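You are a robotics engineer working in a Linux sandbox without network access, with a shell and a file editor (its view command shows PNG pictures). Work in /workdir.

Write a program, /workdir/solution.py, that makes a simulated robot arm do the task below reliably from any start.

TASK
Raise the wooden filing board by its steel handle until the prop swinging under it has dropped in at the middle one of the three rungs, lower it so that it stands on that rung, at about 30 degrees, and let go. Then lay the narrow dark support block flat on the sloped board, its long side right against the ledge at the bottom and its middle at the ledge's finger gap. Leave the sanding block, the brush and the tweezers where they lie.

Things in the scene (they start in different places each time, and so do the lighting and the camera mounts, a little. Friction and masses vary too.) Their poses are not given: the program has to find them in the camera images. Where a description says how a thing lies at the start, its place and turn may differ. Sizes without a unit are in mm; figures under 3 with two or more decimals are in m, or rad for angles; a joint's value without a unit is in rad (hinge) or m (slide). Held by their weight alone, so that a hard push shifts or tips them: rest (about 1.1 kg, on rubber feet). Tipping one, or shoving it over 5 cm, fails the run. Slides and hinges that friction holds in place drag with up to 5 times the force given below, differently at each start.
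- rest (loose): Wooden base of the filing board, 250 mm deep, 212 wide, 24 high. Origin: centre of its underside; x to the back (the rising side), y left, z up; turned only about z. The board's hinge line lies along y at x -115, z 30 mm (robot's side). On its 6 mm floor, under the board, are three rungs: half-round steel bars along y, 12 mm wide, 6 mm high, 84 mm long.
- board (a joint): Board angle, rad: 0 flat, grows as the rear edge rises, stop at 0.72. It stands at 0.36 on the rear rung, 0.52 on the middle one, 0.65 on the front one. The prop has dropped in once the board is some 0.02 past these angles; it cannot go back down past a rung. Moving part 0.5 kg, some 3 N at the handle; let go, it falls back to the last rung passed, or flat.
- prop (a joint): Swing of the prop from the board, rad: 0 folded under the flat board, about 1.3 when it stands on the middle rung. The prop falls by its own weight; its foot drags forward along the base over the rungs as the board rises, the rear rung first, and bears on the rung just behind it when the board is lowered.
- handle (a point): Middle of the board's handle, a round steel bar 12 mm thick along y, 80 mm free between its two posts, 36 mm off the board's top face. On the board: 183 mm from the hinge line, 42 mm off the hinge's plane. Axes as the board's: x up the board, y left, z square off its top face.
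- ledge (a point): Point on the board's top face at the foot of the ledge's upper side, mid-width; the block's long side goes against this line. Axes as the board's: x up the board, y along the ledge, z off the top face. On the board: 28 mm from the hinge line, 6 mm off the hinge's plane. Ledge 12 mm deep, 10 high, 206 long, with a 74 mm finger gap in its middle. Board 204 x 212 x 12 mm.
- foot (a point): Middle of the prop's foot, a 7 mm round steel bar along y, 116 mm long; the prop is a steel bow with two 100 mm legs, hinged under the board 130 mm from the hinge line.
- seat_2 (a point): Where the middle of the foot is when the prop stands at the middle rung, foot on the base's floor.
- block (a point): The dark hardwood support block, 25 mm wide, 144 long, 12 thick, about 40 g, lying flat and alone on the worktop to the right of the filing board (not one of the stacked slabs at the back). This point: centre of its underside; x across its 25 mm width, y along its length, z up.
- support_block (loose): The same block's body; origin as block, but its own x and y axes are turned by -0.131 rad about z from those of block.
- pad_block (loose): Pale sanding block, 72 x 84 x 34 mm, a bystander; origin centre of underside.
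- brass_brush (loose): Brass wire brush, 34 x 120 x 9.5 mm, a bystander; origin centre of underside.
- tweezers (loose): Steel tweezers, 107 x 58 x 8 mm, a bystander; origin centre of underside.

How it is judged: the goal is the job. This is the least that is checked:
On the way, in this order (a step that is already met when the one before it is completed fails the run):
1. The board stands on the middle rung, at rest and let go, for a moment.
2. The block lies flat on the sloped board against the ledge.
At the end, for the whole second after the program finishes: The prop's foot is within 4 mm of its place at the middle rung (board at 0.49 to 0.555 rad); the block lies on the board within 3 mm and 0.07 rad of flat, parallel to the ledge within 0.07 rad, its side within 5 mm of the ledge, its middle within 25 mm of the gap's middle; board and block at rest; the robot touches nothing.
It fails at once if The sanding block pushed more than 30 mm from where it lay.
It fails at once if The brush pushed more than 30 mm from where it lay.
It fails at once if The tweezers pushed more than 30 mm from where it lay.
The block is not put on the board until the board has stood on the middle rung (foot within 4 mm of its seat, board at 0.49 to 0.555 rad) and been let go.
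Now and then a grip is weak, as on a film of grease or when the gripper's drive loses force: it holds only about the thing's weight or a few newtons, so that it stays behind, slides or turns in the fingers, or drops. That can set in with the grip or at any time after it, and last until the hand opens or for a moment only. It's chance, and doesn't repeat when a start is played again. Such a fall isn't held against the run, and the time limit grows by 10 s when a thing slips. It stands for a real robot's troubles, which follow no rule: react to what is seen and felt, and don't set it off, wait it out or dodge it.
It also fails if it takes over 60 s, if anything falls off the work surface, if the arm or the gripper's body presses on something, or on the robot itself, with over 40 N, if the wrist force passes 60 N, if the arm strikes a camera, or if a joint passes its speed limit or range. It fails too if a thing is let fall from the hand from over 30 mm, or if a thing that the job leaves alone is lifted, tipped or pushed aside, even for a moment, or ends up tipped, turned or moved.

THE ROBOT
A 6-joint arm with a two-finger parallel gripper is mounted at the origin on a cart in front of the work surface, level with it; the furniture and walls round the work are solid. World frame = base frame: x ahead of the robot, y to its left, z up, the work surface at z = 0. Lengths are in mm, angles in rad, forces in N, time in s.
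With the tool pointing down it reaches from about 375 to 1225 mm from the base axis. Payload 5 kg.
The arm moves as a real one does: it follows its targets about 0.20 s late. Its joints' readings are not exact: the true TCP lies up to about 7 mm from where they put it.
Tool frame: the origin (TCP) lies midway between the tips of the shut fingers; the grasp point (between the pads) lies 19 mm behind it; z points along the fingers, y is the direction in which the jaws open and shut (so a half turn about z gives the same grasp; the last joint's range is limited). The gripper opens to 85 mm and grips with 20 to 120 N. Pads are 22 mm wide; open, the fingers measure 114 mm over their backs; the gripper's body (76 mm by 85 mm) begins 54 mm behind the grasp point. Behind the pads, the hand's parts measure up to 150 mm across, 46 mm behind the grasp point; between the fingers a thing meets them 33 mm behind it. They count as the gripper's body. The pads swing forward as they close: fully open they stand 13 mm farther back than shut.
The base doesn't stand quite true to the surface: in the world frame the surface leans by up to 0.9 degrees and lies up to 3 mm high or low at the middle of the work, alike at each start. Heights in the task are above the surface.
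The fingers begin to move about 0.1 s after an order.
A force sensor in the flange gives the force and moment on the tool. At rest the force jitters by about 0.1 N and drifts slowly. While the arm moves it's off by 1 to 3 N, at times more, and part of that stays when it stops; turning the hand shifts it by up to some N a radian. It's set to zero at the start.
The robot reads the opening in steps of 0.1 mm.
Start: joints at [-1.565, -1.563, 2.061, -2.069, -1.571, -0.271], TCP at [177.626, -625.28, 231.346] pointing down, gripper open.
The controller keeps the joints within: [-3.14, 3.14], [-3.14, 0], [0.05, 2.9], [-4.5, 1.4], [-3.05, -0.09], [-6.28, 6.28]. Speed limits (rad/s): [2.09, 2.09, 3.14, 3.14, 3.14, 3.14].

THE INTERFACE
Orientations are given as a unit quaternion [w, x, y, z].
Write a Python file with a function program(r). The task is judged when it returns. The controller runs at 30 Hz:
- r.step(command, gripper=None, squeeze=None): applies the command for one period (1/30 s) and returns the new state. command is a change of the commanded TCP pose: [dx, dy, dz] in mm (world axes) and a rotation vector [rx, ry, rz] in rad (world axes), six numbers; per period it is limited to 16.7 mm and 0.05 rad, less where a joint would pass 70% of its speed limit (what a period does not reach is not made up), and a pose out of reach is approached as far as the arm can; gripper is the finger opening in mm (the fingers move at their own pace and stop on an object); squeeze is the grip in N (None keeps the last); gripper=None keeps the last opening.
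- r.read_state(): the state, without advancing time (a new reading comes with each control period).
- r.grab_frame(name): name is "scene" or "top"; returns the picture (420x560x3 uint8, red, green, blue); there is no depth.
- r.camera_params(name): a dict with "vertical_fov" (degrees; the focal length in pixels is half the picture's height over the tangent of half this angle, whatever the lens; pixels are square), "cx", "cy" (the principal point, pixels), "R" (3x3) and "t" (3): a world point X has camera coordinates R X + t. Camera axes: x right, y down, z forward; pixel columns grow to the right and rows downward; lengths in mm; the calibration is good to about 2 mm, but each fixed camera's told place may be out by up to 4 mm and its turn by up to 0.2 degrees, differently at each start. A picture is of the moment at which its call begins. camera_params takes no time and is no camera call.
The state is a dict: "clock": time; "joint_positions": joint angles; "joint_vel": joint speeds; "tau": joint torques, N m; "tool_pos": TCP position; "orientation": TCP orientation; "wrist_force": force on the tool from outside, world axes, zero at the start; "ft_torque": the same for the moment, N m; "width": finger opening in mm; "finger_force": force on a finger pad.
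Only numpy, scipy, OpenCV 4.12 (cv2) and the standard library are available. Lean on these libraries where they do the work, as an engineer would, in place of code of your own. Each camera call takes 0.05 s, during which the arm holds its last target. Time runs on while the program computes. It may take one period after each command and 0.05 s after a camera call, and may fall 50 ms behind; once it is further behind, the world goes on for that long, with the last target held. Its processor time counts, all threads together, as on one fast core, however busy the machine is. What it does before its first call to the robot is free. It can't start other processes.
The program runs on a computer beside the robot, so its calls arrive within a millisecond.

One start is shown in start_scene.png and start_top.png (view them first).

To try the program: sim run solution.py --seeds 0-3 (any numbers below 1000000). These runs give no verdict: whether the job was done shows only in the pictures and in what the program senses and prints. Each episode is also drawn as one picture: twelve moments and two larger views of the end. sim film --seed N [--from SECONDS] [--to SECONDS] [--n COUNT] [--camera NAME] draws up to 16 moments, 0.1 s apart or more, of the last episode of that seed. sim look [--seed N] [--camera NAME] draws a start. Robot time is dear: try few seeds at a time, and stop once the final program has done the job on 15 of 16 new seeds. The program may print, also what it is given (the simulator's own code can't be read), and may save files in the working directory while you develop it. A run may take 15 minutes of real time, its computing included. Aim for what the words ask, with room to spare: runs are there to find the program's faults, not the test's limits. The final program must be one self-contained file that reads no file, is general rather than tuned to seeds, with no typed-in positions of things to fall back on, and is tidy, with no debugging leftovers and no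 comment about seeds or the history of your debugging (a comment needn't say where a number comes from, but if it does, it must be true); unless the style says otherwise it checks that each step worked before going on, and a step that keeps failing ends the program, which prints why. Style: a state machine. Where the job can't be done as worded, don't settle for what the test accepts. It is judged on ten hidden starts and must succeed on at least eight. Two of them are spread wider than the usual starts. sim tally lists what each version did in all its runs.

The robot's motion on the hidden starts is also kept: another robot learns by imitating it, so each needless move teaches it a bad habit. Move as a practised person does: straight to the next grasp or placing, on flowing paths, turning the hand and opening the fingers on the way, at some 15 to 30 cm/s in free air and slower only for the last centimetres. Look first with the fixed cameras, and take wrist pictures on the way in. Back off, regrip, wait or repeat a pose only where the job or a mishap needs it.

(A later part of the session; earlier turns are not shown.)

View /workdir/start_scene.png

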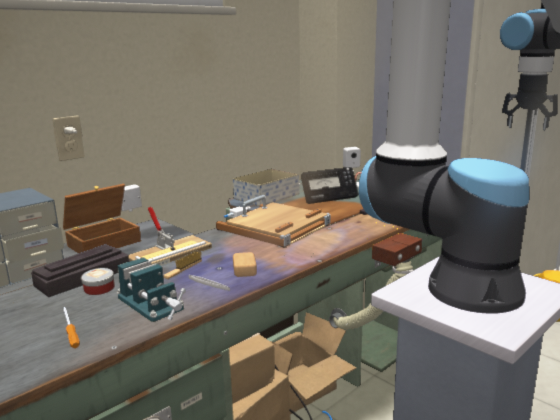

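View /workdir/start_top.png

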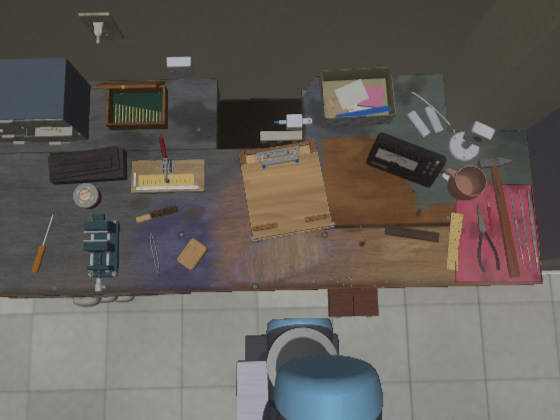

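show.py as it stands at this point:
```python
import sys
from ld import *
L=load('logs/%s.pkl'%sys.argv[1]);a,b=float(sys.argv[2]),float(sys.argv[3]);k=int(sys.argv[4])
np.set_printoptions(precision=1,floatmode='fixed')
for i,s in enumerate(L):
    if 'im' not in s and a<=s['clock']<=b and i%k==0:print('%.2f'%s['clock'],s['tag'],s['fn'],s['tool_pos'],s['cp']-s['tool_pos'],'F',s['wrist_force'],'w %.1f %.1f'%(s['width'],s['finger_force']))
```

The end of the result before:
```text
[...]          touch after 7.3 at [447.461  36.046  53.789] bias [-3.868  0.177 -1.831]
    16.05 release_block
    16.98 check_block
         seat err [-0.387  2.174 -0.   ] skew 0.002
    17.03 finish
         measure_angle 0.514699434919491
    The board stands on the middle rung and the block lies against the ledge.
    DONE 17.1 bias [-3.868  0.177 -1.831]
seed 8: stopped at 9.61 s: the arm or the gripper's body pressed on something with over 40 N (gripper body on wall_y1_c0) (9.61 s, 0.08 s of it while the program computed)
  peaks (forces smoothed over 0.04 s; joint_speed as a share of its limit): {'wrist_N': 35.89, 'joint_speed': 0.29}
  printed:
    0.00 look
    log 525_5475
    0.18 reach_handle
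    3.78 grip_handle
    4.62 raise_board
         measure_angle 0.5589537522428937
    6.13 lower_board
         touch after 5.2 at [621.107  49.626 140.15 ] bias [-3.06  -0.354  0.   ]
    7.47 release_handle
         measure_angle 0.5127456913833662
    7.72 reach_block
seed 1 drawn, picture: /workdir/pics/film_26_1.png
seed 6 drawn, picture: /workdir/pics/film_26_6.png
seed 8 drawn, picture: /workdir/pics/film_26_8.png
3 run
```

```bash
cd /workdir; python3 show.py 525_5475 7.6 10 2; sim film --seed 8 --from 8.6 --to 9.6 --n 6 --camera top
```

View /workdir/pics/film_26_8.png

```text
7.63 release_handle open [621.5  49.6 140.5] [ 0.1 -0.0  0.1] F [-0.6  0.9 -1.5] w 19.0 0.0
7.78 reach_block follow [621.6  49.6 140.6] [-1.1 -0.2  2.1] F [-0.5  1.1 -1.5] w 31.9 0.0
7.85 reach_block follow [621.3  49.5 140.9] [-2.7 -0.6  6.0] F [-0.7  1.3 -1.5] w 35.5 0.0
7.92 reach_block follow [620.6  49.4 142.3] [-4.2 -1.6 12.9] F [-0.2  0.3 -2.5] w 45.3 0.0
7.98 reach_block follow [619.3  49.0 145.5] [-3.6 -3.6 21.5] F [ 0.1  1.6 -2.0] w 55.2 0.0
8.05 reach_block follow [617.8  48.1 151.6] [-0.0 -6.8 30.4] F [-0.5  1.3 -3.2] w 57.9 0.0
8.12 reach_block follow [617.2  46.2 160.7] [  6.5 -11.1  37.4] F [-2.6  2.3 -3.0] w 57.9 0.0
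8.18 reach_block follow [618.5  43.0 172.5] [ 14.4 -15.5  39.6] F [-4.0 -0.1 -2.9] w 57.9 0.0
8.25 reach_block follow [622.5  38.2 186.0] [ 22.2 -19.7  36.8] F [-2.9  1.0 -3.0] w 57.9 0.0
8.32 reach_block follow [629.5  31.8 199.4] [ 29.2 -23.5  29.8] F [-1.7  2.4 -0.8] w 57.9 0.0
8.38 reach_block follow [639.1  23.9 211.1] [ 34.5 -26.3  19.6] F [-2.3  1.6 -2.0] w 57.9 0.0
8.45 reach_block follow [651.0  14.9 219.9] [ 37.5 -27.9   8.1] F [-2.2  2.5 -0.9] w 57.9 0.0
8.52 reach_block follow [664.2   5.1 225.1] [ 38.6 -28.3  -2.6] F [-2.7  1.5 -0.8] w 57.9 0.0
8.58 reach_block follow [678.1  -5.0 226.3] [ 38.5 -28.0 -11.1] F [-1.0  1.3  0.5] w 57.9 0.0
8.65 reach_block follow [692.1 -15.1 224.1] [ 37.9 -27.5 -17.3] F [-1.0  2.3 -0.6] w 57.9 0.0
8.72 reach_block follow [705.9 -25.0 219.3] [ 37.1 -26.8 -21.7] F [ 1.0  1.3 -1.5] w 57.9 0.0
8.78 reach_block follow [719.4 -34.7 212.6] [ 36.3 -26.2 -24.8] F [-1.3  3.5 -0.2] w 57.9 0.0
8.85 reach_block follow [732.7 -44.2 204.5] [ 35.6 -25.6 -27.0] F [-0.2  1.6 -2.7] w 57.9 0.0
8.92 reach_block follow [745.7 -53.5 195.6] [ 34.9 -25.1 -28.6] F [ 1.3  2.6 -0.9] w 57.9 0.0
8.98 reach_block follow [758.4 -62.5 185.9] [ 34.4 -24.7 -29.7] F [ 1.5  1.5 -0.8] w 57.9 0.0
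9.05 reach_block follow [770.9 -71.5 175.8] [ 34.0 -24.4 -30.5] F [-0.3  1.8  0.1] w 57.9 0.0
9.12 reach_block follow [783.3 -80.3 165.3] [ 33.7 -24.2 -31.1] F [ 0.1 -1.0  0.4] w 57.9 0.0
9.18 reach_block follow [795.5 -89.0 154.6] [ 33.5 -24.1 -31.4] F [-1.6  0.8 -0.5] w 57.9 0.0
9.25 reach_block follow [807.6 -97.6 143.7] [ 33.4 -24.0 -31.5] F [-2.8  4.3 -1.1] w 57.9 0.0
9.32 reach_block follow [ 819.7 -106.3  132.8] [ 33.5 -24.1 -31.4] F [0.3 1.0 1.6] w 57.9 0.0
9.38 reach_block follow [ 831.8 -114.9  121.8] [ 33.7 -24.2 -30.9] F [0.8 1.7 1.0] w 57.9 0.0
9.45 reach_block follow [ 844.0 -123.5  110.9] [ 34.0 -24.4 -30.4] F [-2.1  1.1 -2.1] w 57.9 0.0
9.52 reach_block follow [ 856.3 -132.2  100.2] [ 34.2 -24.6 -30.0] F [-2.6  3.1 -0.7] w 57.9 0.0
9.58 reach_block follow [ 868.6 -141.0   89.6] [ 33.9 -24.4 -30.4] F [-0.3  1.7  2.0] w 57.9 0.0
picture: /workdir/pics/part_0_8.png
```

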